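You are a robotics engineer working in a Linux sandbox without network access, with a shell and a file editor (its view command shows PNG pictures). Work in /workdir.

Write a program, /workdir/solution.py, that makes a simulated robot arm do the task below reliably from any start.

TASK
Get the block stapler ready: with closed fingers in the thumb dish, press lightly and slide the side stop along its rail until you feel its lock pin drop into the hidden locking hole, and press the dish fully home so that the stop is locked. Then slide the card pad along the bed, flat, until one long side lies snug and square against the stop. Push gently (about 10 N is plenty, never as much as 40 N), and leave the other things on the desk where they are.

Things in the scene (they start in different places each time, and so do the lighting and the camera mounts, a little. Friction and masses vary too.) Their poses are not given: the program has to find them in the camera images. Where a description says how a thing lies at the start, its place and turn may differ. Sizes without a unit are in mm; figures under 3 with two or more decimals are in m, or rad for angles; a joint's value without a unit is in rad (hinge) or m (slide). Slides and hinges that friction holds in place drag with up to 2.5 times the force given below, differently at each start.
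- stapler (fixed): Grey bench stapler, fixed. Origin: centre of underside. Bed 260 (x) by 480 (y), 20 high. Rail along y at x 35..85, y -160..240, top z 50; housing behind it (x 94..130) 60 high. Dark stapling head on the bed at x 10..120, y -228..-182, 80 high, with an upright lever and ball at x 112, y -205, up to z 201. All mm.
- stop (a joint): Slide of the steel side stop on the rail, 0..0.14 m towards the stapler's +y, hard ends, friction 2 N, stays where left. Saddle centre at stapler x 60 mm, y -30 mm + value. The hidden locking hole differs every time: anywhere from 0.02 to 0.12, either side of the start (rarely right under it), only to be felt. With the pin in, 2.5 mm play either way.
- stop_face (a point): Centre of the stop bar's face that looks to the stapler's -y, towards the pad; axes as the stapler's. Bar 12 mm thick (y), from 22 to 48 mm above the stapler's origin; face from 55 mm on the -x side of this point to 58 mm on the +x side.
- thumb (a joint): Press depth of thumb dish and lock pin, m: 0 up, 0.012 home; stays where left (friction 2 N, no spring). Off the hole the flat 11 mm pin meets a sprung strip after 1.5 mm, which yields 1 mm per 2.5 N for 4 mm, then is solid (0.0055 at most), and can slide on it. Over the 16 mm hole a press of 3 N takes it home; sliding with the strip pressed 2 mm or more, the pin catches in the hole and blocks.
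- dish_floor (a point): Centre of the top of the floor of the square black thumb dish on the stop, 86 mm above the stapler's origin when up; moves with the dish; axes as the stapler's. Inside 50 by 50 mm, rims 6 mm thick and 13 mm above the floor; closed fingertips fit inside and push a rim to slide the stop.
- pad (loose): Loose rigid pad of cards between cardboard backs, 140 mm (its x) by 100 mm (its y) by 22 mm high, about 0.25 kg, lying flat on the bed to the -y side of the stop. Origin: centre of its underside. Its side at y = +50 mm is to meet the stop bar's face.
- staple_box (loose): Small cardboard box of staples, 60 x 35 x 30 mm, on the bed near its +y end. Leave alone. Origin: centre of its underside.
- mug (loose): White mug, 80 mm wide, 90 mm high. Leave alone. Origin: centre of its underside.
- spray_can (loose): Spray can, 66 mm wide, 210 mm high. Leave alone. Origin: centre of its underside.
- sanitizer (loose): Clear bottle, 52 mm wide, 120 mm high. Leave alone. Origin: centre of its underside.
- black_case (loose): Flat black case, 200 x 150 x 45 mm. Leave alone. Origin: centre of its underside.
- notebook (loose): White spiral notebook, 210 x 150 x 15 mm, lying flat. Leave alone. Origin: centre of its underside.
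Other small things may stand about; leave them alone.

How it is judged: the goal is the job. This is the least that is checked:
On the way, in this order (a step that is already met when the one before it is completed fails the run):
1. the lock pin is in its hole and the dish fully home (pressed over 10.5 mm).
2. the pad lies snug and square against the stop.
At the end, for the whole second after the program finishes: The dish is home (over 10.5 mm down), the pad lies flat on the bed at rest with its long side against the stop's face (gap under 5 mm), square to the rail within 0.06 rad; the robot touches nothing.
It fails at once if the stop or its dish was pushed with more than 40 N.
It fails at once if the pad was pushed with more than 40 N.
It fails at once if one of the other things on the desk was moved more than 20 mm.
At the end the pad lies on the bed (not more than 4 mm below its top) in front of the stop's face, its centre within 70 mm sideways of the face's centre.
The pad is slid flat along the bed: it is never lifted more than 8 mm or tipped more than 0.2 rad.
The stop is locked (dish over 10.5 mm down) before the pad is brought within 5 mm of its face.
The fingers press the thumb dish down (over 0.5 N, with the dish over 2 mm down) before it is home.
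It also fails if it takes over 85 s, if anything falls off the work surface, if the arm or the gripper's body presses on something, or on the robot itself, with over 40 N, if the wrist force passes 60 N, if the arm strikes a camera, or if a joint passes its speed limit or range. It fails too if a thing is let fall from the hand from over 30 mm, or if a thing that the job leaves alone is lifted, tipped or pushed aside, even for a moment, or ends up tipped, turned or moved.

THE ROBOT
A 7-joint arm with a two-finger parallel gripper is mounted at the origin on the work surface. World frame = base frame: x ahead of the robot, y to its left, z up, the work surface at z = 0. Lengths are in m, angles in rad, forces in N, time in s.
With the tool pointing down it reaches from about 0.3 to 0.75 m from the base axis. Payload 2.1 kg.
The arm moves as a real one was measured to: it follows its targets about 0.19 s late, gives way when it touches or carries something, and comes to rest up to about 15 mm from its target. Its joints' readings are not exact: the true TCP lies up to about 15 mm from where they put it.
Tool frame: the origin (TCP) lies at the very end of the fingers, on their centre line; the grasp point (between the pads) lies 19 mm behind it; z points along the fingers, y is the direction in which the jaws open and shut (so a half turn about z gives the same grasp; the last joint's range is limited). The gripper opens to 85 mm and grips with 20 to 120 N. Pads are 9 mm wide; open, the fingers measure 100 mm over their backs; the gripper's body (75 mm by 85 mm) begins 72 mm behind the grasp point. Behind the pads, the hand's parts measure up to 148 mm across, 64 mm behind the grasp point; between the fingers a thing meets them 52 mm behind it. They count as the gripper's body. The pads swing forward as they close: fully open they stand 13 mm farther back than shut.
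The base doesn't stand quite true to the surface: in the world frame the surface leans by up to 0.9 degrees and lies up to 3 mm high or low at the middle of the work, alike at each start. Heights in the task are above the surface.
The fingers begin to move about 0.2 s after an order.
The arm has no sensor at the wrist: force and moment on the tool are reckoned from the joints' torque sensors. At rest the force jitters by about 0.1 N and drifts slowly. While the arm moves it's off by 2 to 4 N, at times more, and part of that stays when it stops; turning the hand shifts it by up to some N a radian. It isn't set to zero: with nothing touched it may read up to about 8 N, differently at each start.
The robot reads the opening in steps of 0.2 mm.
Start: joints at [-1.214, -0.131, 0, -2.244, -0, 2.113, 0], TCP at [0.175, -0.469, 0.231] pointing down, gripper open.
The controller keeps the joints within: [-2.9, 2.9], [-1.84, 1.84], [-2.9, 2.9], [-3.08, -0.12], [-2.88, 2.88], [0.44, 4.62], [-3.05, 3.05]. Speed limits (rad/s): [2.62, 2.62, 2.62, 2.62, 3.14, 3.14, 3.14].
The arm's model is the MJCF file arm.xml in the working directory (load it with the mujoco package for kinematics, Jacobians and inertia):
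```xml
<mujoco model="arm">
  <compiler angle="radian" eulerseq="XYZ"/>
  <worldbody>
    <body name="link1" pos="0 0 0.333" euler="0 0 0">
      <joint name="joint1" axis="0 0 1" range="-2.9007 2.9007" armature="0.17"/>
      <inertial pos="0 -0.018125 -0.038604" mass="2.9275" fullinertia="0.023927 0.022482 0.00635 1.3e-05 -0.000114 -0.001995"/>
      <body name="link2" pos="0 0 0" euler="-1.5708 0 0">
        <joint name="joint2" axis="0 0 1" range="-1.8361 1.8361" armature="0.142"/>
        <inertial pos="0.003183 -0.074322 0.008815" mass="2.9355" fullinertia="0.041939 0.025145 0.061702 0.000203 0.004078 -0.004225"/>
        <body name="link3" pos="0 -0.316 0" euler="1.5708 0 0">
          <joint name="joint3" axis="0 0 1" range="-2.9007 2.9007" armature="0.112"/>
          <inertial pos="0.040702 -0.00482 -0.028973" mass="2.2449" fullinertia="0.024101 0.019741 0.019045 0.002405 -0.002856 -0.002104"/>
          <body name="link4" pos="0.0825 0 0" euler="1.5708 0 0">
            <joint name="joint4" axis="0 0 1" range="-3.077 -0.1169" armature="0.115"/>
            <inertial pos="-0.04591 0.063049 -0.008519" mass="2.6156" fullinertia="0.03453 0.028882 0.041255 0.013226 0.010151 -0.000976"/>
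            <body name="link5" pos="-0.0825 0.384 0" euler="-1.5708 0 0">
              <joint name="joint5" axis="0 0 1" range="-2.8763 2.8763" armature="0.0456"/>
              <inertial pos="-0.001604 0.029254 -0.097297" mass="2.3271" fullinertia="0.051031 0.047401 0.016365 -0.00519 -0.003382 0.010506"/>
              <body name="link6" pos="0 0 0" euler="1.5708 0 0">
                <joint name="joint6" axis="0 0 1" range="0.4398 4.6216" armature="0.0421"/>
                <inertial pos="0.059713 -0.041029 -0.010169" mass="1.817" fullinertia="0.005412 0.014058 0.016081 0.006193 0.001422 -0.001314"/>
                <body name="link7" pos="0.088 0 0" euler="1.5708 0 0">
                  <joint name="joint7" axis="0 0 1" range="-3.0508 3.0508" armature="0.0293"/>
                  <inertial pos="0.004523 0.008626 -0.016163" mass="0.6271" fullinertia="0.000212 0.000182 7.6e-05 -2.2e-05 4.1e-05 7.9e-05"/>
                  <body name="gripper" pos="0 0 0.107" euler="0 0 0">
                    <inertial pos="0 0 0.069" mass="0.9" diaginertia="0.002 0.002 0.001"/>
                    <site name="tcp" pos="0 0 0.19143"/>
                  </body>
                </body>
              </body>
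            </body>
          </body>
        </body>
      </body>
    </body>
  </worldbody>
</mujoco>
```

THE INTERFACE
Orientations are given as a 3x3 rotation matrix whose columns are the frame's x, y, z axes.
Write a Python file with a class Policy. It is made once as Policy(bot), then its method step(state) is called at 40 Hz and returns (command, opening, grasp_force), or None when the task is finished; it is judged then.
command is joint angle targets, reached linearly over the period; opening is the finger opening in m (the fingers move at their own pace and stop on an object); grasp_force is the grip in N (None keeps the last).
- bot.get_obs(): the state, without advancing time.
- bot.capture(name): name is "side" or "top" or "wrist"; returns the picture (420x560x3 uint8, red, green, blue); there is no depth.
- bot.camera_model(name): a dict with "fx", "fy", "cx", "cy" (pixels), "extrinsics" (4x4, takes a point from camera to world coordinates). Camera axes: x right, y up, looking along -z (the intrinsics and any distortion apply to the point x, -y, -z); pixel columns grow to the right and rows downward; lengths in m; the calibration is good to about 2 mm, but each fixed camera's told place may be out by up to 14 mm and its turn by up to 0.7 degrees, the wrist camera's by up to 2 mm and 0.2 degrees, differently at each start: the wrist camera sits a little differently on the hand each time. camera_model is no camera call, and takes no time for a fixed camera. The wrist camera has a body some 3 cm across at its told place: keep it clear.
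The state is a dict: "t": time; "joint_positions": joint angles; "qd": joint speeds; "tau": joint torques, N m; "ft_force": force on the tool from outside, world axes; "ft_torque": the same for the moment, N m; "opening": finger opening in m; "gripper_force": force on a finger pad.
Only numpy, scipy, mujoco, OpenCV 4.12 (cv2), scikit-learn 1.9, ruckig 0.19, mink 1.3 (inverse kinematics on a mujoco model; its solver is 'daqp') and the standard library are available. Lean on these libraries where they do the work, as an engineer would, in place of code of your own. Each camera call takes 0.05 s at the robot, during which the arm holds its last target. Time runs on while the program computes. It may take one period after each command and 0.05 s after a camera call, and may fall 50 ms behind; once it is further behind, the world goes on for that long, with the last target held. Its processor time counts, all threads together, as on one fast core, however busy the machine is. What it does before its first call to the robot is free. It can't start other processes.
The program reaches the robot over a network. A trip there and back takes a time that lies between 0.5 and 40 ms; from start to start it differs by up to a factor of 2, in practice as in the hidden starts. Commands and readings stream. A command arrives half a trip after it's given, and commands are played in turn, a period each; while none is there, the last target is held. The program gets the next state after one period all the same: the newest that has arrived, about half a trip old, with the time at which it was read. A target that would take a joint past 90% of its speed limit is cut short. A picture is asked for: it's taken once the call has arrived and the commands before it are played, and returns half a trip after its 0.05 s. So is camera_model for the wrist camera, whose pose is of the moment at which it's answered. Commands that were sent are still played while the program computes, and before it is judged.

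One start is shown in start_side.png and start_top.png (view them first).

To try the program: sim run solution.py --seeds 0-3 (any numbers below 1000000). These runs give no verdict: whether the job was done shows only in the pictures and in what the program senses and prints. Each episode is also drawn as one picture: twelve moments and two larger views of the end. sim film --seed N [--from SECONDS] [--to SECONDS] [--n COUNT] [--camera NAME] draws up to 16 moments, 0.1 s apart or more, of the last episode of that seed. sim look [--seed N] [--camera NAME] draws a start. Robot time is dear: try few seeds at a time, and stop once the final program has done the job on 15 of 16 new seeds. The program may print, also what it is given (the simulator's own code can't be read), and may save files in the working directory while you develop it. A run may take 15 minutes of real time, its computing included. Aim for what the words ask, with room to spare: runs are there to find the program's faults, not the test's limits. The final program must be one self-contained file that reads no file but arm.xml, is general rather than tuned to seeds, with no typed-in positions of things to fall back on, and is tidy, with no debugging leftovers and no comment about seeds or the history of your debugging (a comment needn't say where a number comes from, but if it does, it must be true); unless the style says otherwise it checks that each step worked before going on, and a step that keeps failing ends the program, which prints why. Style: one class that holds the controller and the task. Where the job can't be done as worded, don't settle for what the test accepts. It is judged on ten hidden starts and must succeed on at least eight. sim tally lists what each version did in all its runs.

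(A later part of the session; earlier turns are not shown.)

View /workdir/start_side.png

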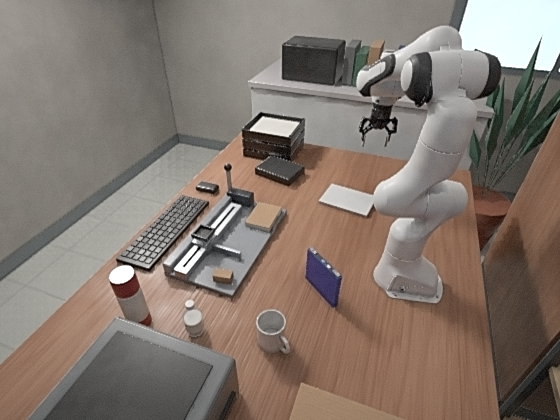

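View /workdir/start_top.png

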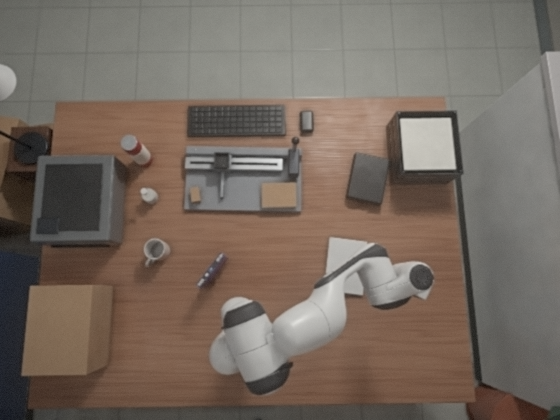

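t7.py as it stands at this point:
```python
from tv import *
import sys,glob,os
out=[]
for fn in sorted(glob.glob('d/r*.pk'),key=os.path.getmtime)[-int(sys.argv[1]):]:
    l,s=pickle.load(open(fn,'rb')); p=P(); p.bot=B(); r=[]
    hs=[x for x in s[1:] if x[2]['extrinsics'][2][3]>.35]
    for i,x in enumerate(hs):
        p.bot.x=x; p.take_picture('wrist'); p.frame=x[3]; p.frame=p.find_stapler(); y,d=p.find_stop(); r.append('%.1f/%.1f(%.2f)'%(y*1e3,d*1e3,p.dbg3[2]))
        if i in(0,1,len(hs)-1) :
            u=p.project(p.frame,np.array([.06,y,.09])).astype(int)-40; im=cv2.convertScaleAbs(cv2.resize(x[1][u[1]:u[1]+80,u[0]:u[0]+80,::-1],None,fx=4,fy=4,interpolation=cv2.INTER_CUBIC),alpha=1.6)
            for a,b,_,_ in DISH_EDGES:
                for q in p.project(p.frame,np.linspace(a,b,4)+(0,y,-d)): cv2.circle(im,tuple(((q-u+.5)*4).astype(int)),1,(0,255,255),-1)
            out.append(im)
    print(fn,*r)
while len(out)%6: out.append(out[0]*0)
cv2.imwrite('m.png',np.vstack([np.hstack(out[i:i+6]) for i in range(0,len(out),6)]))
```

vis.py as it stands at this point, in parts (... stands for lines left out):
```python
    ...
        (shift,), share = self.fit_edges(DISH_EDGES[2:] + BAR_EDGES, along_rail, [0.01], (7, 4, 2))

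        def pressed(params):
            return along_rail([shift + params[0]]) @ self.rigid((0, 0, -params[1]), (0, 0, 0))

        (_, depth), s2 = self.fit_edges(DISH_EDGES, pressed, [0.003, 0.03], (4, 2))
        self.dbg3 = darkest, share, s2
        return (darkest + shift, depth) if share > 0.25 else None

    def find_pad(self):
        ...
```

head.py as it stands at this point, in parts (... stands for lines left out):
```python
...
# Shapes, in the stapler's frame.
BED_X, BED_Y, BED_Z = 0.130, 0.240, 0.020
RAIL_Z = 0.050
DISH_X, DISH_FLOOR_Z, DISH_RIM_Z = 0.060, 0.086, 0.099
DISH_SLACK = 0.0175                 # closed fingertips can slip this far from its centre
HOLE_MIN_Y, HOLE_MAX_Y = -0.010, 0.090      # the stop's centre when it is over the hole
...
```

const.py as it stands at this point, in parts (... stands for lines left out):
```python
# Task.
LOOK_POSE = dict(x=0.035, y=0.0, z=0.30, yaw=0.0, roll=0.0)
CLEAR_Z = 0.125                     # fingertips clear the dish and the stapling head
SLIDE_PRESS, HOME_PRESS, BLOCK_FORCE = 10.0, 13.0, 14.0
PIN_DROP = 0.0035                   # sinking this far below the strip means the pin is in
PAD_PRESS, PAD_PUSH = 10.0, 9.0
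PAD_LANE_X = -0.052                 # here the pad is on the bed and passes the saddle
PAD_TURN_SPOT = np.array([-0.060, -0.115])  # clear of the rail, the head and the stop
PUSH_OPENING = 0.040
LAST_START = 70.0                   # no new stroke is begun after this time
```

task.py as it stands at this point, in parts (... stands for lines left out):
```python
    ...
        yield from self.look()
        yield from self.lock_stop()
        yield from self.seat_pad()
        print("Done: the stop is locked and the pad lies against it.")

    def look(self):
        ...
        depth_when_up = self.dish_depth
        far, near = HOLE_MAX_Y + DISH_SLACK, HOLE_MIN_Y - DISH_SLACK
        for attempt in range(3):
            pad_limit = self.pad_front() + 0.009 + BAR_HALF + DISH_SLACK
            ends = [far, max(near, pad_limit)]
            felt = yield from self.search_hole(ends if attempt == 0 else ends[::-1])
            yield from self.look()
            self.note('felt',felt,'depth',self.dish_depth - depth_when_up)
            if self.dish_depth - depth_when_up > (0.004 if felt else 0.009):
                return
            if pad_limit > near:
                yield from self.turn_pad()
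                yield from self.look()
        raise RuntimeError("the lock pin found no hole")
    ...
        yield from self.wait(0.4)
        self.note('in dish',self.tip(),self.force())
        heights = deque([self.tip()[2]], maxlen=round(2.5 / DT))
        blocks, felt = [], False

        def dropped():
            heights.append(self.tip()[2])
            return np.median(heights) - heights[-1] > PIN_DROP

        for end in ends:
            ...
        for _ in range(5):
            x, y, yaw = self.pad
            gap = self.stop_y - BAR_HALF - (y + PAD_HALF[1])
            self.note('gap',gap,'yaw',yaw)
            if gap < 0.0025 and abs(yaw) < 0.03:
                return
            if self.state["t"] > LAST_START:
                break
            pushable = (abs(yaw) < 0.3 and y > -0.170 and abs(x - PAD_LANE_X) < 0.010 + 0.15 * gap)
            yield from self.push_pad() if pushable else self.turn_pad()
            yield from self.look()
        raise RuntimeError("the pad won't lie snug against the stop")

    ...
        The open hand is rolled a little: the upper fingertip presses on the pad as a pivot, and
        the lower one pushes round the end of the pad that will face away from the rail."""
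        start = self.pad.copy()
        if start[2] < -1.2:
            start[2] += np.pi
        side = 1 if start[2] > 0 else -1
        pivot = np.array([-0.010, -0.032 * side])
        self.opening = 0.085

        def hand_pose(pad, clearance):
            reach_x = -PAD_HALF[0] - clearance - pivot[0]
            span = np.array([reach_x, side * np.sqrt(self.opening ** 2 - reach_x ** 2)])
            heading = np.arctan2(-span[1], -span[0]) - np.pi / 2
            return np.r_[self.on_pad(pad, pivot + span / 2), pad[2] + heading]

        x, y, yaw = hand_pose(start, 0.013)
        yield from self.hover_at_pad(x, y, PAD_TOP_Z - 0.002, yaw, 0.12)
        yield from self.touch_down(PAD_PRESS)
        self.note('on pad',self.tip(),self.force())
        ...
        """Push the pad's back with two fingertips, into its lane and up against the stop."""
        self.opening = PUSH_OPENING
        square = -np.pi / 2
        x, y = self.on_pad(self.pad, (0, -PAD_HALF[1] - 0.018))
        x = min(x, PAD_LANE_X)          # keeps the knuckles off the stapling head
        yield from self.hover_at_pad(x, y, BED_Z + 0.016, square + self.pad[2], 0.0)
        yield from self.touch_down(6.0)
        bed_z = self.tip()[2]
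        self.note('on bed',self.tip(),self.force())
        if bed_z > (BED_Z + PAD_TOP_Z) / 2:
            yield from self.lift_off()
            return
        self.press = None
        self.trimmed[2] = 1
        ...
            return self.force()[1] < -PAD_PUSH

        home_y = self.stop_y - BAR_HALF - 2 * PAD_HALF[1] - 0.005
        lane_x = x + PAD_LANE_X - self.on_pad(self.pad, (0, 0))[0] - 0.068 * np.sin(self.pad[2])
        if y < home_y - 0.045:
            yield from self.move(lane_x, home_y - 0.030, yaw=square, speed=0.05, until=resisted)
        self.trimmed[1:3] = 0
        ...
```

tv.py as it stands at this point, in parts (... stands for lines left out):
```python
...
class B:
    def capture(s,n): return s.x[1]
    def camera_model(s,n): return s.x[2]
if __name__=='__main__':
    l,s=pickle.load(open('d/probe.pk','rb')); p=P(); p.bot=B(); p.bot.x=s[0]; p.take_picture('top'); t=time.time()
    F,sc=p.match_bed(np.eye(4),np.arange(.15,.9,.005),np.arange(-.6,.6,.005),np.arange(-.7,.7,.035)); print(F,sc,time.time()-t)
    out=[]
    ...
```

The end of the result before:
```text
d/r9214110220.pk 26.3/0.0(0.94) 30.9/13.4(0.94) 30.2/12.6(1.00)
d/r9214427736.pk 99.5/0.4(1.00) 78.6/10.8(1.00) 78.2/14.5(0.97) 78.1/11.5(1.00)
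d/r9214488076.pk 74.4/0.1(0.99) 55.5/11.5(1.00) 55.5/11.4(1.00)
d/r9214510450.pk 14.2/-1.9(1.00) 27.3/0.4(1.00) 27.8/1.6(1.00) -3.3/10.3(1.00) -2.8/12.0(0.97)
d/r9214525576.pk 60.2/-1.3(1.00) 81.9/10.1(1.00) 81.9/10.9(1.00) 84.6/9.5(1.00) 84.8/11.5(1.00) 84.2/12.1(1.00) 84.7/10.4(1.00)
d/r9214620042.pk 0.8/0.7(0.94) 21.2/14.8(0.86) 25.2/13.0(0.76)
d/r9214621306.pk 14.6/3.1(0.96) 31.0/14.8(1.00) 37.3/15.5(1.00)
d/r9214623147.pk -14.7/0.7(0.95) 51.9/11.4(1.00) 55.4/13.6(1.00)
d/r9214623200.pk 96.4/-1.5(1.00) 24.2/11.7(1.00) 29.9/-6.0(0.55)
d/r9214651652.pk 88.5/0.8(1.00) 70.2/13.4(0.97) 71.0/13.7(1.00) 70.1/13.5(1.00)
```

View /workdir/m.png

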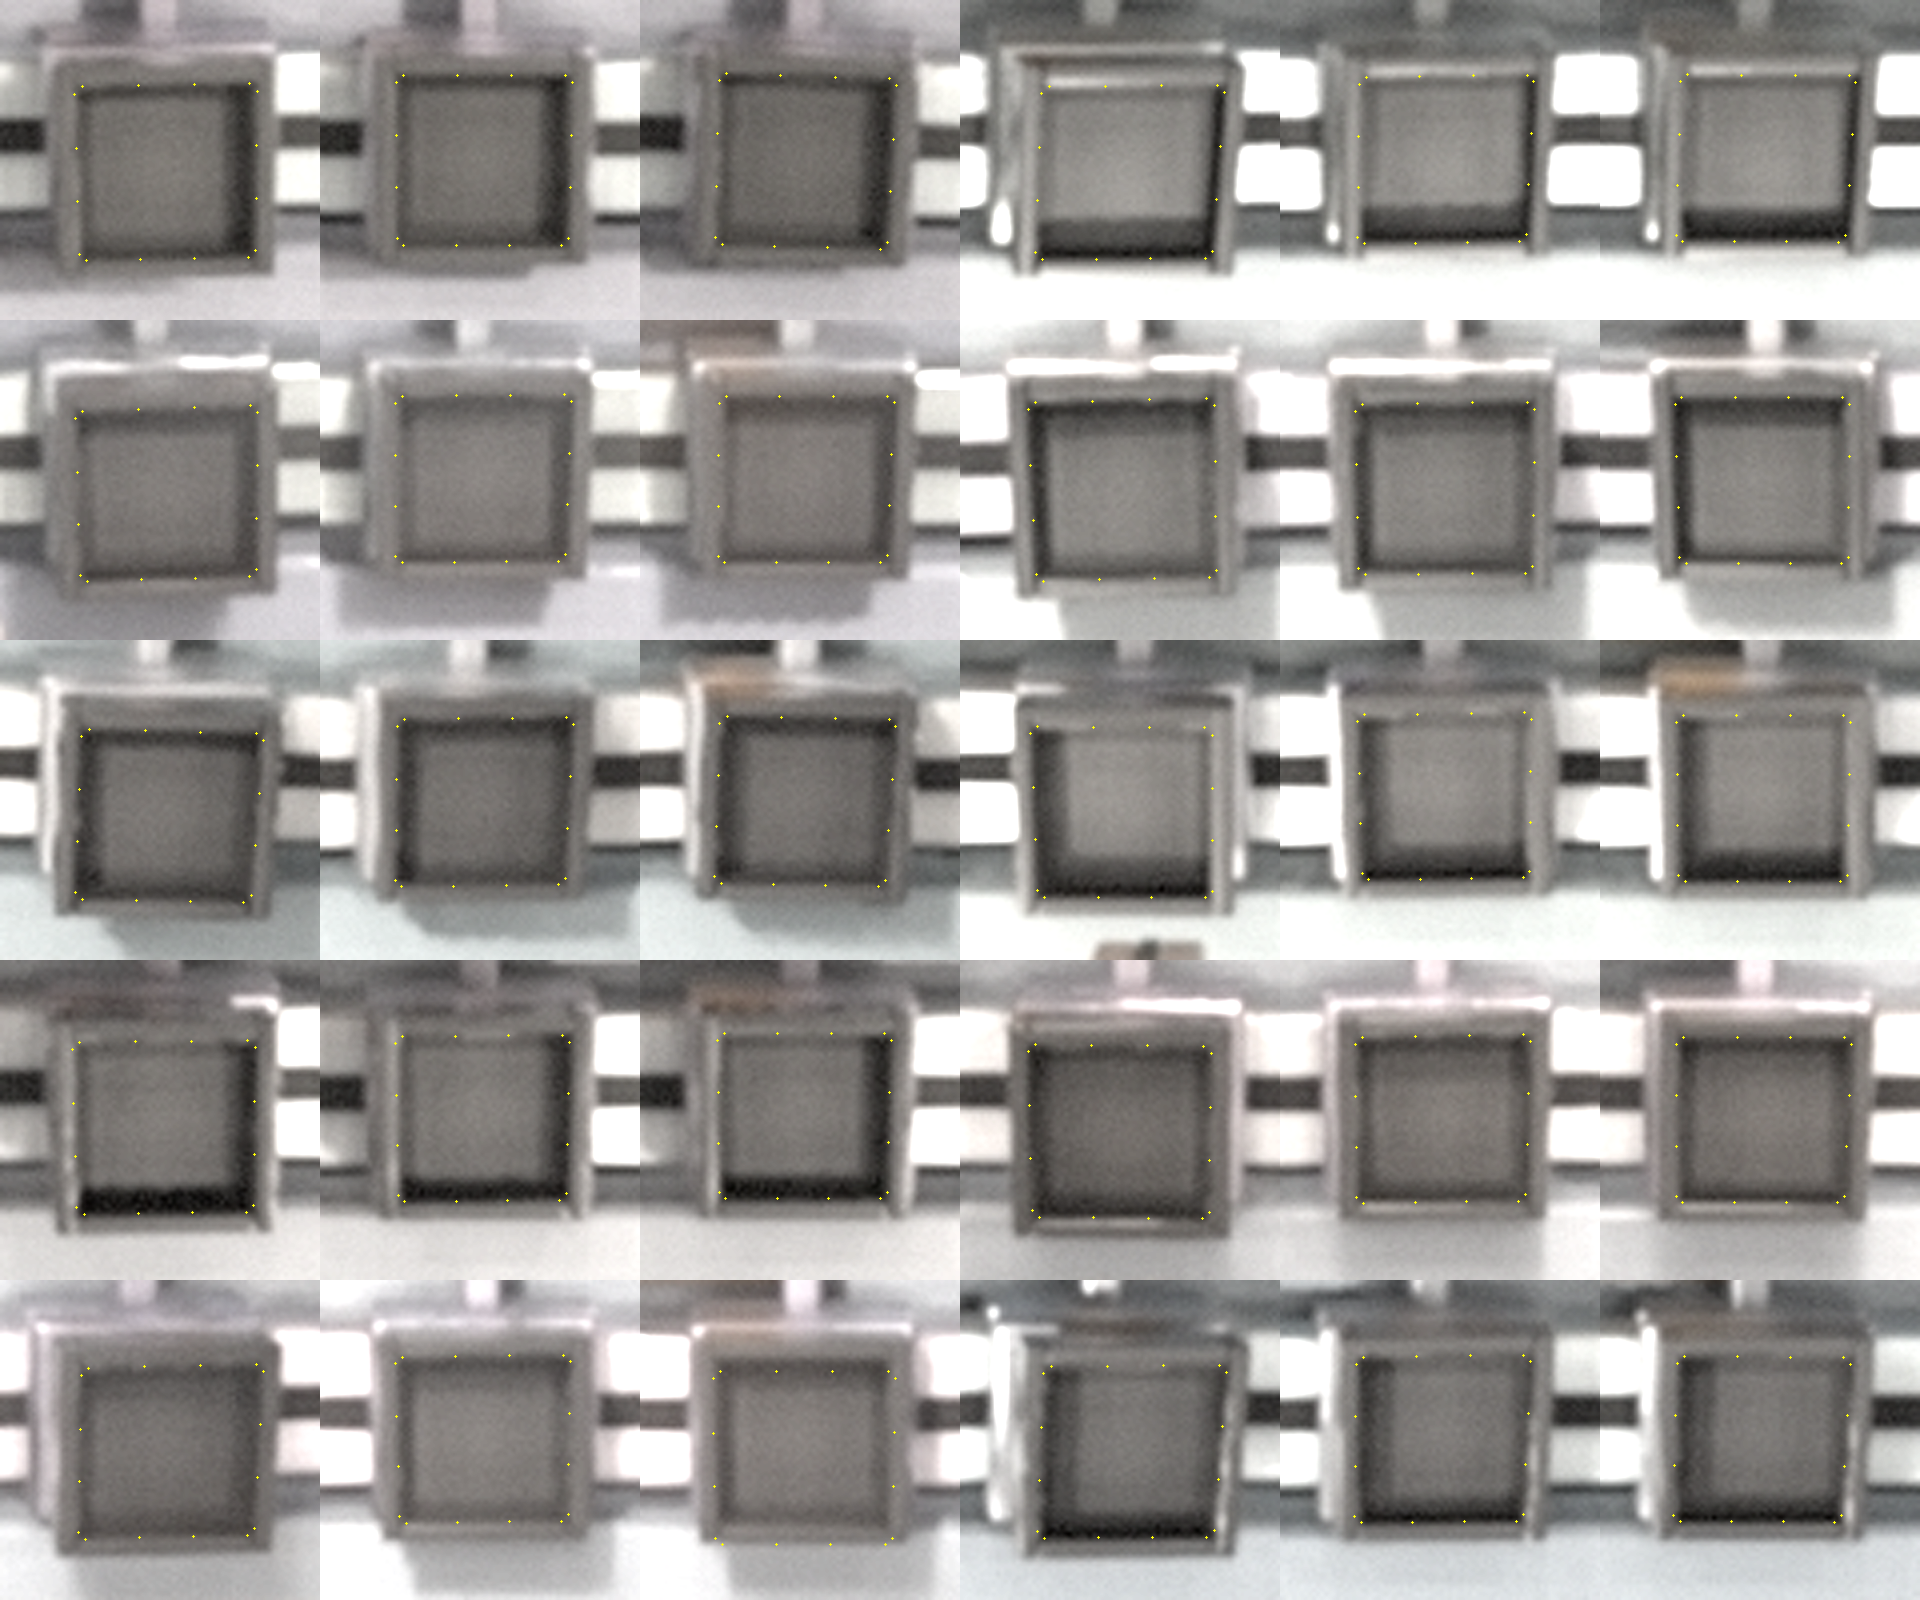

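```bash
cd /workdir; python - <<'E'
def sub(fn,*pairs):
    t=open(fn).read()
    for a,b in pairs:
        assert a in t,a
        t=t.replace(a,b)
    open(fn,'w').write(t)
sub('vis.py',("""            return along_rail([shift + params[0]]) @ self.rigid((0, 0, -params[1]), (0, 0, 0))

        (_, depth), s2 = self.fit_edges(DISH_EDGES, pressed, [0.003, 0.03], (4, 2))
        self.dbg3 = darkest, share, s2
        return (darkest + shift, depth) if""","""            return along_rail([shift]) @ self.rigid((0, params[0], params[1] - half_way), (0, 0, 0))

        half_way = DISH_TRAVEL / 2
        (_, rise), _ = self.fit_edges(DISH_EDGES, pressed, [0.003, 0.03], (2.5, 2))
        self.dbg3 = darkest, share, _
        return (darkest + shift, half_way - rise) if"""))
sub('head.py',("DISH_X, DISH_FLOOR_Z, DISH_RIM_Z = 0.060, 0.086, 0.099","DISH_X, DISH_RIM_Z, DISH_TRAVEL = 0.060, 0.099, 0.012"))
sub('const.py',("= 10.0, 13.0, 14.0","= 11.0, 13.0, 14.0"),("PAD_PRESS, PAD_PUSH = 10.0, 9.0","BED_TOUCH, PAD_PRESS, PAD_PUSH = 7.0, 10.0, 9.0"),("LAST_START = 70.0 ","LAST_START = 69.0 "),
("PUSH_OPENING = 0.040","PUSH_OPENING, TURN_OPENING = 0.040, 0.085\nTURN_ROLL = 0.12                    # puts one open fingertip 10 mm below the other"))
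sub('task.py',("self.pad_front() + 0.009","self.pad_front() + 0.012"),
("""            self.note('felt',felt,'depth',self.dish_depth - depth_when_up)
            if self.dish_depth - depth_when_up > (0.004 if felt else 0.009):
                return
            if pad_limit > near:
""","""            sunk = self.dish_depth - depth_when_up
            print(f"{self.state['t']:.0f} s: stop at y = {self.stop_y * 1e3:.0f} mm, "
                  f"pin felt: {felt}, dish seen {sunk * 1e3:.1f} mm down")
            if sunk > (0.0065 if felt else 0.009):
                return
            if pad_limit > near and self.stop_y > HOLE_MIN_Y - 0.002:
"""),
("""            self.note('gap',gap,'yaw',yaw)
""","""            print(f"{self.state['t']:.0f} s: pad at x = {x * 1e3:.0f} mm, "
                  f"gap {gap * 1e3:.1f} mm, turned {yaw:.3f} rad")
"""),
("""            pushable = (abs(yaw) < 0.3 and y > -0.170 and abs(x - PAD_LANE_X) < 0.010 + 0.15 * gap)
            yield from self.push_pad() if pushable else self.turn_pad()
""","""            steerable = 0.010 + 0.15 * max(gap - 0.035, 0)
            if abs(yaw) < 0.3 and y > -0.165 and abs(x - PAD_LANE_X) < steerable:
                yield from self.push_pad()
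            else:
                yield from self.turn_pad()
"""),
("""        print("Done: the stop is locked and the pad lies against it.")""","""        print(f"Done. The dish is seen {self.dish_depth * 1e3:.1f} mm down.")"""),
("self.opening = 0.085","self.opening = TURN_OPENING"),("yaw, 0.12)","yaw, TURN_ROLL)"),("touch_down(6.0)","touch_down(BED_TOUCH)"),
("""        if start[2] < -1.2:
""","""        if start[2] < -1.2:             # clockwise, the lower finger starts away from the stop
"""),
("""        def hand_pose(pad, clearance):
""","""        def hand_pose(pad, clearance):
            \"\"\"(x, y, yaw) with one finger on the pivot and one this far off the pad's end.\"\"\"
"""),
("""        if bed_z > (BED_Z + PAD_TOP_Z) / 2:
""","""        if bed_z > (BED_Z + PAD_TOP_Z) / 2:
            print("The fingers came down on something other than the bed.")
"""),
("""        x, y = self.on_pad(self.pad, (0, -PAD_HALF[1] - 0.018))
        x = min(x, PAD_LANE_X)          # keeps the knuckles off the stapling head
""","""        behind_x, y = self.on_pad(self.pad, (0, -PAD_HALF[1] - 0.018))
        x = min(behind_x, PAD_LANE_X)   # keeps the knuckles off the stapling head
"""),
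("""        lane_x = x + PAD_LANE_X - self.on_pad(self.pad, (0, 0))[0] - 0.068 * np.sin(self.pad[2])
""","""        lane_x = PAD_LANE_X + x - behind_x
"""),
("""        blocks, felt = [], False

        def dropped():
""","""        blocks, felt = [], False

        def dropped():
            \"\"\"Note the fingers' height; True if it is well below that of late.\"\"\"
"""),
)
E
cat > b.sh <<'E'
cat head.py const.py ctl.py task.py vis.py dev.py > e2.py
cat head.py const.py ctl.py task.py vis.py | grep -v 'self.note(\|self.dbg' > solution.py
E
sh b.sh; python t7.py 10; python - <<'E'
exec(open('tv.py').read().split("if __name__")[0])
l,s=pickle.load(open('d/probe.pk','rb')); p=P(); p.bot=B(); r=[]
for i in list(range(1,7))+list(range(8,38)):
    p.bot.x=(0,cv2.imread(f'pics/look_{i}.png')[:,:,::-1],s[0][2]); p.take_picture('top')
    F,sc=p.match_bed(np.eye(4),np.arange(.15,.95,.005),np.arange(-.65,.65,.005),np.arange(-.8,.8,.035)); r.append((sc,*F[:2,3],F[1,0]))
r=np.array(r);print(r.min(0),r.max(0))
E
awk 'length>100' solution.py; cat solution.py
```

```text
d/r9214110220.pk 26.3/0.3(0.91) 30.9/13.2(0.93) 30.2/13.0(1.00)
d/r9214427736.pk 99.5/0.5(1.00) 78.6/10.8(1.00) 78.2/14.7(0.99) 78.1/11.5(0.99)
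d/r9214488076.pk 74.4/0.1(0.99) 55.5/11.5(1.00) 55.5/11.3(1.00)
d/r9214510450.pk 14.2/-1.8(1.00) 27.3/0.4(1.00) 27.8/2.0(1.00) -3.3/10.4(1.00) -2.8/11.9(1.00)
d/r9214525576.pk 60.2/-1.2(1.00) 81.9/10.1(1.00) 81.9/10.8(1.00) 84.6/9.7(1.00) 84.8/11.2(1.00) 84.2/12.1(1.00) 84.7/10.3(1.00)
d/r9214620042.pk 0.8/0.6(0.94) 21.2/15.0(0.95) 25.2/13.5(0.99)
d/r9214621306.pk 14.6/3.0(0.99) 31.0/14.6(1.00) 37.3/15.3(1.00)
d/r9214623147.pk -14.7/0.7(0.95) 51.9/11.4(1.00) 55.4/13.4(1.00)
d/r9214623200.pk 96.4/-1.5(1.00) 24.2/11.6(1.00) 29.9/11.3(1.00)
d/r9214651652.pk 88.5/0.7(1.00) 70.2/13.4(0.97) 71.0/13.8(1.00) 70.1/13.7(1.00)
[ 0.6454  0.415  -0.175  -0.3382] [0.7907 0.62   0.16   0.1098]
"""Lock the stapler's side stop by feel, then slide the card pad square against it.

The stapler is found roughly in the top picture and then exactly in wrist pictures, so its
frame takes up the error of the joint readings. Hand poses are (x, y, z, yaw, roll) in that frame;
at yaw 0 and roll 0 the tool points down and the jaws open along the rail. Units: m, rad, N, s.
"""
from collections import deque

import cv2
import mink
import mujoco
import numpy as np
import ruckig
from scipy.ndimage import map_coordinates, uniform_filter1d
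from scipy.optimize import least_squares
from scipy.spatial.transform import Rotation

DT = 1 / 40
LAG_STEPS = 8                       # how late the arm follows its targets

# Shapes, in the stapler's frame.
BED_X, BED_Y, BED_Z = 0.130, 0.240, 0.020
RAIL_Z = 0.050
DISH_X, DISH_RIM_Z, DISH_TRAVEL = 0.060, 0.099, 0.012
DISH_SLACK = 0.0175                 # closed fingertips can slip this far from its centre
HOLE_MIN_Y, HOLE_MAX_Y = -0.010, 0.090      # the stop's centre when it is over the hole
BAR_HALF = 0.006
PAD_HALF = np.array([0.070, 0.050])
PAD_TOP_Z = 0.042

# Picture channels, and the stapler's edges: two ends, a channel, the way that channel rises.
BRIGHT, WARM, HUE = 0, 1, 2
STAPLER_EDGES = [
    ((-BED_X, -BED_Y, BED_Z), (-BED_X, BED_Y, BED_Z), WARM, (-1, 0)),
    ((-BED_X, BED_Y, BED_Z), (0.020, BED_Y, BED_Z), WARM, (0, 1)),
    ((-BED_X, -BED_Y, BED_Z), (0.0, -BED_Y, BED_Z), WARM, (0, -1)),
    ((0.035, BED_Y, RAIL_Z), (0.085, BED_Y, RAIL_Z), WARM, (0, 1)),
    ((0.035, -0.160, RAIL_Z), (0.085, -0.160, RAIL_Z), BRIGHT, (0, 1)),
    ((0.035, -0.160, RAIL_Z), (0.035, BED_Y, RAIL_Z), BRIGHT, (1, 0)),
    ((0.085, -0.160, RAIL_Z), (0.085, BED_Y, RAIL_Z), BRIGHT, (-1, 0)),
    ((0.0545, -0.140, RAIL_Z), (0.0545, 0.220, RAIL_Z), BRIGHT, (-1, 0)),
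    ((0.0655, -0.140, RAIL_Z), (0.0655, 0.220, RAIL_Z), BRIGHT, (1, 0)),
    ((0.056, -0.140, RAIL_Z), (0.064, -0.140, RAIL_Z), BRIGHT, (0, -1)),
    ((0.056, 0.220, RAIL_Z), (0.064, 0.220, RAIL_Z), BRIGHT, (0, 1)),
]
PAD_EDGES = [
    ((-0.070, -0.050, 0), (0.070, -0.050, 0), WARM, (0, 1)),
    ((-0.070, 0.050, 0), (0.070, 0.050, 0), WARM, (0, -1)),
    ((-0.070, -0.050, 0), (-0.070, 0.050, 0), WARM, (1, 0)),
    ((0.070, -0.050, 0), (0.070, 0.050, 0), WARM, (-1, 0)),
]
DISH_EDGES = [                      # inside of the rims; y from the stop's centre
    ((0.035, -0.023, DISH_RIM_Z), (0.035, 0.023, DISH_RIM_Z), BRIGHT, (-1, 0)),
    ((0.085, -0.023, DISH_RIM_Z), (0.085, 0.023, DISH_RIM_Z), BRIGHT, (1, 0)),
    ((0.037, -0.025, DISH_RIM_Z), (0.083, -0.025, DISH_RIM_Z), BRIGHT, (0, -1)),
    ((0.037, 0.025, DISH_RIM_Z), (0.083, 0.025, DISH_RIM_Z), BRIGHT, (0, 1)),
]
BAR_EDGES = [
    ((-0.078, -BAR_HALF, 0.048), (0.020, -BAR_HALF, 0.048), BRIGHT, (0, 1)),
    ((-0.078, BAR_HALF, 0.048), (0.020, BAR_HALF, 0.048), BRIGHT, (0, -1)),
]

# Control.
GRIP_FORCE = 60.0
TRIM_RATE = 2.5                     # 1/s
TRIM_LIMIT = np.array([0.025, 0.025, 0.025, 0.12, 0.12, 0.12])
TRIM_DEADBAND = np.array([0.0007, 0.0007, 0.0007, 0.003, 0.003, 0.003])
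PRESS_GAIN = 0.0025                 # m/s per N of force error
SLOW = 0.06                         # moves up to this speed are trimmed on the way
TURN_RADIUS = 0.15                  # path length that a radian of turn counts for

# Task.
LOOK_POSE = dict(x=0.035, y=0.0, z=0.30, yaw=0.0, roll=0.0)
CLEAR_Z = 0.125                     # fingertips clear the dish and the stapling head
SLIDE_PRESS, HOME_PRESS, BLOCK_FORCE = 11.0, 13.0, 14.0
PIN_DROP = 0.0035                   # sinking this far below the strip means the pin is in
BED_TOUCH, PAD_PRESS, PAD_PUSH = 7.0, 10.0, 9.0
PAD_LANE_X = -0.052                 # here the pad is on the bed and passes the saddle
PAD_TURN_SPOT = np.array([-0.060, -0.115])  # clear of the rail, the head and the stop
PUSH_OPENING, TURN_OPENING = 0.040, 0.085
TURN_ROLL = 0.12                    # puts one open fingertip 10 mm below the other
LAST_START = 69.0                   # no new stroke is begun after this time


class Policy:
    """The task runs as a generator that yields once per control period."""

    def __init__(self, bot):
        self.bot = bot
        model = mujoco.MjModel.from_xml_path("arm.xml")
        self.measured = mink.Configuration(model)
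        self.commanded = mink.Configuration(model)
        self.reach = mink.FrameTask("tcp", "site", position_cost=1.0, orientation_cost=0.5)
        self.posture = mink.PostureTask(model, cost=[0, 0, 0.02, 0, 0, 0, 0])
        self.posture.set_target(np.zeros(model.nq))
        self.limits = [mink.ConfigurationLimit(model),
                       mink.VelocityLimit(model, {f"joint{i}": 2.0 for i in range(1, 8)})]
        self.state = None
        self.goal = None                # where the hand should be
        self.past_goals = deque(maxlen=LAG_STEPS)
        self.trim = np.zeros(6)         # added to the goal against sag and joint friction
        self.trimmed = np.ones(6)       # 0 on the axes that are left to give way
        self.trim_pause = 0             # periods until a fast move has died down
        self.press = None               # downward force to hold in place of a height
        self.forces = deque(maxlen=4)
        self.force_zero = np.zeros(3)
        self.opening = 0.0
        self.camera = self.channels = None
        self.frame = np.eye(4)          # the stapler, in the world of the joint readings
        self.stop_y = self.dish_depth = self.pad = None
        self.task = self.run()

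    # ------------------------------------------------------------------ controller

    def step(self, state):
        self.state = state
        self.measured.update(np.array(state["joint_positions"]))
        self.forces.append(np.array(state["ft_force"]))
        if self.goal is None:
            self.commanded.update(self.measured.q)
            hand = self.hand()
            self.goal = np.r_[hand[:3, 3], np.arctan2(hand[1, 0], hand[0, 0]), 0.0]
        try:
            next(self.task)
        except StopIteration:
            return None
        except RuntimeError as error:
            print("Giving up:", error)
            return None
        return self.servo(), self.opening, GRIP_FORCE

    def servo(self):
        """Joint targets for the goal, trimmed until the hand is where it was told to be."""
        if self.press is not None:
            self.goal[2] += DT * np.clip(PRESS_GAIN * (self.force()[2] - self.press), -0.025, 0.025)
        self.past_goals.append(self.goal.copy())
        if self.trim_pause:
            self.trim_pause -= 1
            self.trim *= 1 - 0.1 * self.trimmed
        else:
            due, hand = self.past_goals[0], self.hand()
            turn = Rotation.from_matrix(self.tool_rotation(due) @ hand[:3, :3].T)
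            error = np.r_[due[:3] - hand[:3, 3], turn.as_rotvec()]
            error -= np.clip(error, -TRIM_DEADBAND, TRIM_DEADBAND)
            self.trim += TRIM_RATE * DT * error * self.trimmed
            self.trim = np.clip(self.trim, -TRIM_LIMIT, TRIM_LIMIT)
        target = self.rigid(self.goal[:3] + self.trim[:3], self.trim[3:])
        target[:3, :3] = target[:3, :3] @ self.tool_rotation(self.goal)
        self.reach.set_target(mink.SE3.from_matrix(self.frame @ target))
        velocity = mink.solve_ik(self.commanded, [self.reach, self.posture], DT, "daqp",
                                 damping=1e-5, limits=self.limits)
        self.commanded.integrate_inplace(velocity, DT)
        return self.commanded.q

    @staticmethod
    def tool_rotation(pose):
        """Positive roll lowers the finger on the tool's +y side."""
        return Rotation.from_euler("ZX", (pose[3], np.pi + pose[4])).as_matrix()

    def hand(self):
        """The measured tool frame in the stapler's frame."""
        tool = self.measured.get_transform_frame_to_world("tcp", "site").as_matrix()
        return np.linalg.solve(self.frame, tool)

    def tip(self):
        return self.hand()[:3, 3]

    def force(self):
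        """Force on the tool since it was zeroed, in the stapler's axes."""
        return (np.mean(self.forces, 0) - self.force_zero) @ self.frame[:3, :3]

    def set_frame(self, frame):
        """Take a new stapler frame, leaving the hand where it is."""
        change = np.linalg.solve(frame, self.frame)
        self.goal[:3] = change[:3, :3] @ self.goal[:3] + change[:3, 3]
        self.goal[3] += np.arctan2(change[1, 0], change[0, 0])
        self.past_goals.clear()
        self.frame = frame

    def wait(self, seconds, until=lambda: False):
        """True if until() ended the wait."""
        for _ in range(round(seconds / DT)):
            yield
            if until():
                return True
        return False

    def settle(self, tolerance=0.003):
        """Wait until the hand is at rest near its goal."""
        yield from self.wait(0.2)
        yield from self.wait(1.3, lambda: np.abs(self.state["qd"]).max() < 0.03
                             and np.linalg.norm(self.tip() - self.goal[:3]) < tolerance)

    def follow(self, axes, path, length, speed, until=lambda: False):
        """Lead the goal's axes along path(0..1); True if until() cut that short."""
        length = max(length, 1e-4)
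        plan, point = ruckig.InputParameter(1), ruckig.OutputParameter(1)
        plan.current_position, plan.target_position = [0.0], [length]
        plan.max_velocity, plan.max_acceleration, plan.max_jerk = [speed], [0.9], [6.0]
        planner, result = ruckig.Ruckig(1, DT), ruckig.Result.Working
        while result == ruckig.Result.Working:
            result = planner.update(plan, point)
            point.pass_to_input(plan)
            self.goal[axes] = path(point.new_position[0] / length)
            if speed > SLOW:
                self.trim_pause = LAG_STEPS + 2
            yield
            if until():
                return True
        return False

    def move(self, x=None, y=None, z=None, yaw=None, roll=None, speed=0.3, until=lambda: False):
        """Move the given axes in a straight line; True if until() cut that short."""
        wanted = np.array([x, y, z, yaw, roll], float)
        axes = ~np.isnan(wanted)
        start, span = self.goal[axes], (wanted - self.goal)[axes]
        length = np.linalg.norm(span * np.array([1, 1, 1, TURN_RADIUS, TURN_RADIUS])[axes])
        return (yield from self.follow(axes, lambda u: start + u * span, length, speed, until))

    def touch_down(self, force):
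        """Sink until something bears the fingers, and go on pressing it with this force."""
        self.force_zero = np.mean(self.forces, 0)
        self.trimmed[2] = 0
        self.press = force
        if not (yield from self.wait(4.0, lambda: self.force()[2] > 0.8 * force)):
            raise RuntimeError("the fingers met nothing on the way down")

    def lift_off(self):
        """Stop pressing and rise straight up."""
        self.press = None
        self.trimmed[2] = 1
        yield from self.move(z=CLEAR_Z, speed=0.2)
        self.trimmed[:] = 1

    # ------------------------------------------------------------------ task

    def run(self):
        self.take_picture("top")
        frame, score = self.match_bed(np.eye(4), np.arange(0.15, 0.95, 0.005),
                                      np.arange(-0.65, 0.65, 0.005), np.arange(-0.8, 0.8, 0.035))
        if score < 0.4:
            raise RuntimeError("the stapler is not in the top picture")
        self.set_frame(frame)
        yield from self.move(z=LOOK_POSE["z"])
        yield from self.look()
        yield from self.lock_stop()
        yield from self.seat_pad()
        print(f"Done. The dish is seen {self.dish_depth * 1e3:.1f} mm down.")

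    def look(self):
        """Measure the stapler, the stop and the pad from above."""
        for shift in (0.0, 0.03, -0.03):
            yield from self.move(**{**LOOK_POSE, "y": shift})
            yield from self.settle(0.010)
            self.take_picture("wrist")
            frame = self.find_stapler()
            if frame is None:
                continue
            self.set_frame(frame)
            stop, self.pad = self.find_stop(), self.find_pad()
            if stop is not None and self.pad is not None:
                self.stop_y, self.dish_depth = stop
                return
        raise RuntimeError("the stapler, its stop and the pad can't all be made out")

    def pad_front(self):
        """The y of the pad's corner nearest to the stop."""
        return self.pad[1] + PAD_HALF @ np.abs([np.sin(self.pad[2]), np.cos(self.pad[2])])

    def lock_stop(self):
        """Search the rail for the hole, away from the pad first; move the pad only if need be."""
        depth_when_up = self.dish_depth
        far, near = HOLE_MAX_Y + DISH_SLACK, HOLE_MIN_Y - DISH_SLACK
        for attempt in range(3):
            pad_limit = self.pad_front() + 0.012 + BAR_HALF + DISH_SLACK
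            ends = [far, max(near, pad_limit)]
            felt = yield from self.search_hole(ends if attempt == 0 else ends[::-1])
            yield from self.look()
            sunk = self.dish_depth - depth_when_up
            print(f"{self.state['t']:.0f} s: stop at y = {self.stop_y * 1e3:.0f} mm, "
                  f"pin felt: {felt}, dish seen {sunk * 1e3:.1f} mm down")
            if sunk > (0.0065 if felt else 0.009):
                return
            if pad_limit > near and self.stop_y > HOLE_MIN_Y - 0.002:
                yield from self.turn_pad()
                yield from self.look()
        raise RuntimeError("the lock pin found no hole")

    def search_hole(self, ends):
        """Slide the pressed dish to each end in turn until the pin is in; True if that is felt."""
        self.opening = 0.0
        yield from self.move(DISH_X, self.stop_y, DISH_RIM_Z + 0.012)
        yield from self.settle()
        yield from self.touch_down(SLIDE_PRESS)
        self.trimmed[:2] = 0
        yield from self.wait(0.4)
        heights = deque([self.tip()[2]], maxlen=round(2.5 / DT))
        blocks, felt = [], False

        def dropped():
            """Note the fingers' height; True if it is well below that of late."""
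            heights.append(self.tip()[2])
            return np.median(heights) - heights[-1] > PIN_DROP

        for end in ends:
            way = np.sign(end - self.tip()[1])
            self.press = SLIDE_PRESS
            # The hand trails its goal, so the goal runs past the end until the hand gets there.
            yield from self.move(y=end + way * 0.045, speed=0.022, until=lambda: (
                dropped() or -way * self.force()[1] > BLOCK_FORCE
                or way * (self.tip()[1] - end) > -0.003))
            strip_z, blocked = np.median(heights), -way * self.force()[1] > BLOCK_FORCE
            # Easing back frees the pin from the hole's wall and the fingers from the rim.
            yield from self.move(y=self.tip()[1] - self.trim[1] - way * 0.006, speed=0.12)
            if blocked or strip_z - self.tip()[2] > PIN_DROP / 2:
                self.press = HOME_PRESS
                yield from self.wait(1.5)
                if blocked:
                    blocks.append(self.tip()[1])
                caught_both_ways = len(blocks) == 2 and np.ptp(blocks) < 3 * DISH_SLACK
                felt = strip_z - self.tip()[2] > PIN_DROP or caught_both_ways
                if felt:
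                    break
        yield from self.lift_off()
        return felt

    def seat_pad(self):
        """Turn the pad if it lies askew, then push it home, until the picture shows it snug."""
        for _ in range(5):
            x, y, yaw = self.pad
            gap = self.stop_y - BAR_HALF - (y + PAD_HALF[1])
            print(f"{self.state['t']:.0f} s: pad at x = {x * 1e3:.0f} mm, "
                  f"gap {gap * 1e3:.1f} mm, turned {yaw:.3f} rad")
            if gap < 0.0025 and abs(yaw) < 0.03:
                return
            if self.state["t"] > LAST_START:
                break
            steerable = 0.010 + 0.15 * max(gap - 0.035, 0)
            if abs(yaw) < 0.3 and y > -0.165 and abs(x - PAD_LANE_X) < steerable:
                yield from self.push_pad()
            else:
                yield from self.turn_pad()
            yield from self.look()
        raise RuntimeError("the pad won't lie snug against the stop")

    @staticmethod
    def on_pad(pad, point):
        """The stapler-frame (x, y) of a point given in the pad's frame."""
        cos, sin = np.cos(pad[2]), np.sin(pad[2])
        return pad[:2] + np.array([[cos, -sin], [sin, cos]]) @ point

    def hover_at_pad(self, x, y, z, yaw, roll):
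        """Come down to a pose at the pad, and correct it with a picture from close by."""
        yield from self.move(x, y, CLEAR_Z, yaw, roll)
        yield from self.move(z=z)
        yield from self.settle(0.010)
        self.take_picture("wrist")
        seen = self.find_pad()
        if seen is not None and np.linalg.norm(seen[:2] - self.pad[:2]) < 0.025:
            self.set_frame(self.frame @ self.rigid((*(seen - self.pad)[:2], 0), (0, 0, 0)))
            yield from self.move(x, y, speed=SLOW)
        yield from self.settle()

    def turn_pad(self):
        """Slide the pad to the free part of the bed and turn it square there.

        The open hand is rolled a little: the upper fingertip presses on the pad as a pivot, and
        the lower one pushes round the end of the pad that will face away from the rail."""
        start = self.pad.copy()
        if start[2] < -1.2:             # clockwise, the lower finger starts away from the stop
            start[2] += np.pi
        side = 1 if start[2] > 0 else -1
        pivot = np.array([-0.010, -0.032 * side])
        self.opening = TURN_OPENING

        def hand_pose(pad, clearance):
            """(x, y, yaw) with one finger on the pivot and one this far off the pad's end."""
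            reach_x = -PAD_HALF[0] - clearance - pivot[0]
            span = np.array([reach_x, side * np.sqrt(self.opening ** 2 - reach_x ** 2)])
            heading = np.arctan2(-span[1], -span[0]) - np.pi / 2
            return np.r_[self.on_pad(pad, pivot + span / 2), pad[2] + heading]

        x, y, yaw = hand_pose(start, 0.013)
        yield from self.hover_at_pad(x, y, PAD_TOP_Z - 0.002, yaw, TURN_ROLL)
        yield from self.touch_down(PAD_PRESS)
        x, y, yaw = hand_pose(np.r_[PAD_TURN_SPOT, start[2]], 0.003)
        yield from self.move(x, y, yaw=yaw, speed=0.04)
        yield from self.follow([0, 1, 3],
                               lambda u: hand_pose(np.r_[PAD_TURN_SPOT, (1 - u) * start[2]], 0.003),
                               abs(start[2]) * TURN_RADIUS, SLOW)
        yield from self.wait(0.4)
        x, y, yaw = hand_pose(np.r_[PAD_TURN_SPOT, 0.0], 0.008)
        yield from self.move(x, y, yaw=yaw, speed=SLOW)
        yield from self.lift_off()

    def push_pad(self):
        """Push the pad's back with two fingertips, into its lane and up against the stop."""
        self.opening = PUSH_OPENING
        square = -np.pi / 2
        behind_x, y = self.on_pad(self.pad, (0, -PAD_HALF[1] - 0.018))
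        x = min(behind_x, PAD_LANE_X)   # keeps the knuckles off the stapling head
        yield from self.hover_at_pad(x, y, BED_Z + 0.016, square + self.pad[2], 0.0)
        yield from self.touch_down(BED_TOUCH)
        bed_z = self.tip()[2]
        if bed_z > (BED_Z + PAD_TOP_Z) / 2:
            print("The fingers came down on something other than the bed.")
            yield from self.lift_off()
            return
        self.press = None
        self.trimmed[2] = 1
        yield from self.move(z=bed_z + 0.007, speed=0.1)
        yield from self.settle()
        self.force_zero = np.mean(self.forces, 0)

        def resisted():
            return self.force()[1] < -PAD_PUSH

        home_y = self.stop_y - BAR_HALF - 2 * PAD_HALF[1] - 0.005
        lane_x = PAD_LANE_X + x - behind_x
        if y < home_y - 0.045:
            yield from self.move(lane_x, home_y - 0.030, yaw=square, speed=0.05, until=resisted)
        self.trimmed[1:3] = 0
        yield from self.move(y=home_y + 0.045, yaw=square, speed=0.025, until=resisted)
        yield from self.wait(0.4)
        yield from self.move(y=self.tip()[1] - self.trim[1] - 0.020, speed=0.12)
        yield from self.wait(0.2)
        yield from self.lift_off()

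    # ------------------------------------------------------------------ vision

    @staticmethod
    def rigid(position, rotation):
        """4x4 transform from a position and a rotation vector."""
        matrix = np.eye(4)
        matrix[:3, :3] = Rotation.from_rotvec(rotation).as_matrix()
        matrix[:3, 3] = position
        return matrix

    def take_picture(self, name):
        """Keep a camera's model, and its picture as log brightness, red less blue (which
        places colour edges truly) and red over blue (which ignores shadows)."""
        rgb = self.bot.capture(name).astype(np.float32) + 8
        self.camera = self.bot.camera_model(name)
        rgb = cv2.GaussianBlur(rgb, (0, 0), 0.7)
        red, blue = rgb[..., 0], rgb[..., 2]
        self.channels = np.stack([np.log(rgb.mean(2)), (red - blue) / rgb.mean(),
                                  np.log(red / blue)])

    def project(self, frame, points):
        """Pixels (column, row) of points given in a frame."""
        c = self.camera
        to_camera = np.linalg.solve(c["extrinsics"], frame)
        p = points @ to_camera[:3, :3].T + to_camera[:3, 3]
        return np.stack([c["cx"] - c["fx"] * p[..., 0] / p[..., 2],
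                         c["cy"] + c["fy"] * p[..., 1] / p[..., 2]], -1)

    def sample(self, channel, pixels):
        """A channel's values at pixels; NaN outside the picture."""
        index = [np.broadcast_to(channel, pixels.shape[:-1]), pixels[..., 1], pixels[..., 0]]
        return map_coordinates(self.channels, index, order=1, cval=np.nan)

    def plan_view(self, channel, frame, xs, ys, z):
        """A channel as seen on the plane z of a frame: rows are xs, columns are ys."""
        x, y = np.meshgrid(xs, ys, indexing="ij")
        return self.sample(channel, self.project(frame, np.dstack([x, y, np.full_like(x, z)])))

    @staticmethod
    def match_shape(view, xs, ys, shape, reach, yaws):
        """Best (x, y, yaw) and score of the pattern shape(x, y) in a plan view."""
        step = xs[1] - xs[0]
        half = int(reach / step)
        x, y = np.mgrid[-half:half + 1, -half:half + 1] * step
        view = np.pad(np.nan_to_num(view), half).astype(np.float32)
        best = (None, -np.inf)
        for yaw in yaws:
            cos, sin = np.cos(yaw), np.sin(yaw)
            pattern = shape(cos * x + sin * y, cos * y - sin * x).astype(np.float32)
            pattern /= np.abs(pattern).sum()
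            _, score, _, (col, row) = cv2.minMaxLoc(cv2.matchTemplate(view, pattern, cv2.TM_CCORR))
            if score > best[1]:
                best = (np.array([xs[row], ys[col], yaw]), score)
        return best

    @staticmethod
    def outline(half_x, half_y, inner, outer):
        """Pattern of a rectangle: +1 in a band inside its outline, -1 in a band outside."""
        def shape(x, y):
            out = np.maximum(np.abs(x) - half_x, np.abs(y) - half_y)
            return np.where((out > -inner) & (out < outer), -np.sign(out), 0)
        return shape

    def fit_edges(self, edges, frame_of, spread, searches):
        """Fit the parameters of frame_of (prior: zero +- spread) so that edges meet the picture's.

        Returns the parameters and the share of edge points that agree with the picture."""
        points, rises, channel, count = [], [], [], 20
        for start, end, edge_channel, rise in edges:
            points.extend(np.linspace(start, end, count + 2)[1:-1])
            rises.extend([(*rise, 0)] * count)
            channel.extend([edge_channel] * count)
        points, rises, channel = np.array(points), np.array(rises), np.array(channel)
        params, spread = np.zeros(len(spread)), np.array(spread)
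        for search in searches:
            frame = frame_of(params)
            pixels = self.project(frame, points)
            along = self.project(frame, points + 1e-3 * np.cross(rises, (0, 0, -1))) - pixels
            normal = along[:, ::-1] * (1, -1) / np.linalg.norm(along, axis=1, keepdims=True)
            ahead = self.project(frame, points + 1e-3 * rises) - pixels
            normal *= np.sign((normal * ahead).sum(1, keepdims=True))
            shifts = np.arange(-search, search + 0.1, 0.25)
            probes = pixels[:, None] + shifts[:, None] * normal[:, None]
            slope = np.nan_to_num(self.sample(channel[:, None], probes + normal[:, None])
                                  - self.sample(channel[:, None], probes - normal[:, None]))
            found = pixels + shifts[slope.argmax(1), None] * normal
            seen = slope.max(1) > 0.05

            def misfit(trial):
                error = ((self.project(frame_of(trial), points) - found) * normal).sum(1)
                return np.r_[error[seen], 0.5 * trial / spread]

            fit = least_squares(misfit, params, loss="cauchy", f_scale=search / 4, x_scale=spread)
            params = fit.x
        return params, np.sum(np.abs(fit.fun[:seen.sum()]) < 1.2) / len(points)

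    def match_bed(self, frame, xs, ys, yaws):
        """Frame of the grey bed on the brown desk, searched for on a grid in a frame."""
        hue = self.plan_view(HUE, frame, xs, ys, BED_Z + 0.010)
        grey = np.clip((0.18 - hue) / 0.1, -1, 1)
        shape = self.outline(BED_X, BED_Y, 0.030, 0.020)
        (x, y, yaw), score = self.match_shape(grey, xs, ys, shape, 0.300, yaws)
        return frame @ self.rigid((x, y, 0), (0, 0, yaw)), score

    def find_stapler(self):
        """The stapler's frame from the wrist picture; None if its edges don't fit."""
        rough, _ = self.match_bed(self.frame, np.arange(-0.22, 0.22, 0.003),
                                  np.arange(-0.33, 0.33, 0.003), np.arange(-0.06, 0.07, 0.02))

        def frame_of(params):
            return rough @ self.rigid(params[:3], params[3:])

        spread = [0.01, 0.01, 0.01, 0.015, 0.015, 0.03]
        params, share = self.fit_edges(STAPLER_EDGES, frame_of, spread, (9, 5, 3, 2))
        return frame_of(params) if share > 0.5 else None

    def find_stop(self):
        """The y of the stop's centre and the depth of its dish; None if they aren't seen."""
        xs, ys = DISH_X + np.arange(-0.028, 0.029, 0.002), np.arange(-0.080, 0.160, 0.001)
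        lane = self.plan_view(BRIGHT, self.frame, xs, ys, DISH_RIM_Z - 0.004)
        darkest = ys[uniform_filter1d(np.nan_to_num(lane, nan=5.0).mean(0), 60).argmin()]

        def along_rail(params):
            return self.frame @ self.rigid((0, darkest + params[0], 0), (0, 0, 0))

        (shift,), share = self.fit_edges(DISH_EDGES[2:] + BAR_EDGES, along_rail, [0.01], (7, 4, 2))

        def pressed(params):
            return along_rail([shift]) @ self.rigid((0, params[0], params[1] - half_way), (0, 0, 0))

        half_way = DISH_TRAVEL / 2
        (_, rise), _ = self.fit_edges(DISH_EDGES, pressed, [0.003, 0.03], (2.5, 2))
        return (darkest + shift, half_way - rise) if share > 0.25 else None

    def find_pad(self):
        """The pad's (x, y, yaw), yaw within a quarter turn of square; None if it isn't seen."""
        xs, ys = np.arange(-0.200, 0.060, 0.003), np.arange(-0.280, 0.130, 0.003)
        hue = self.plan_view(HUE, self.frame, xs, ys, PAD_TOP_Z)
        on_bed = (xs[:, None] > -BED_X + 0.008) & (ys > -BED_Y + 0.016)
        tan = np.clip((hue - 0.22) / 0.1, -1, 1) * on_bed
        rough, score = self.match_shape(tan, xs, ys, self.outline(*PAD_HALF, 0.050, 0.015), 0.110,
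                                        np.arange(-np.pi / 2, np.pi / 2, 0.06))

        def frame_of(params):
            x, y, yaw = rough + params
            return self.frame @ self.rigid((x, y, PAD_TOP_Z), (0, 0, yaw))

        params, share = self.fit_edges(PAD_EDGES, frame_of, [0.01, 0.01, 0.1], (6, 3, 2))
        pad = rough + params
        pad[2] = (pad[2] + np.pi / 2) % np.pi - np.pi / 2
        return pad if score > 0.6 and share > 0.35 else None
```

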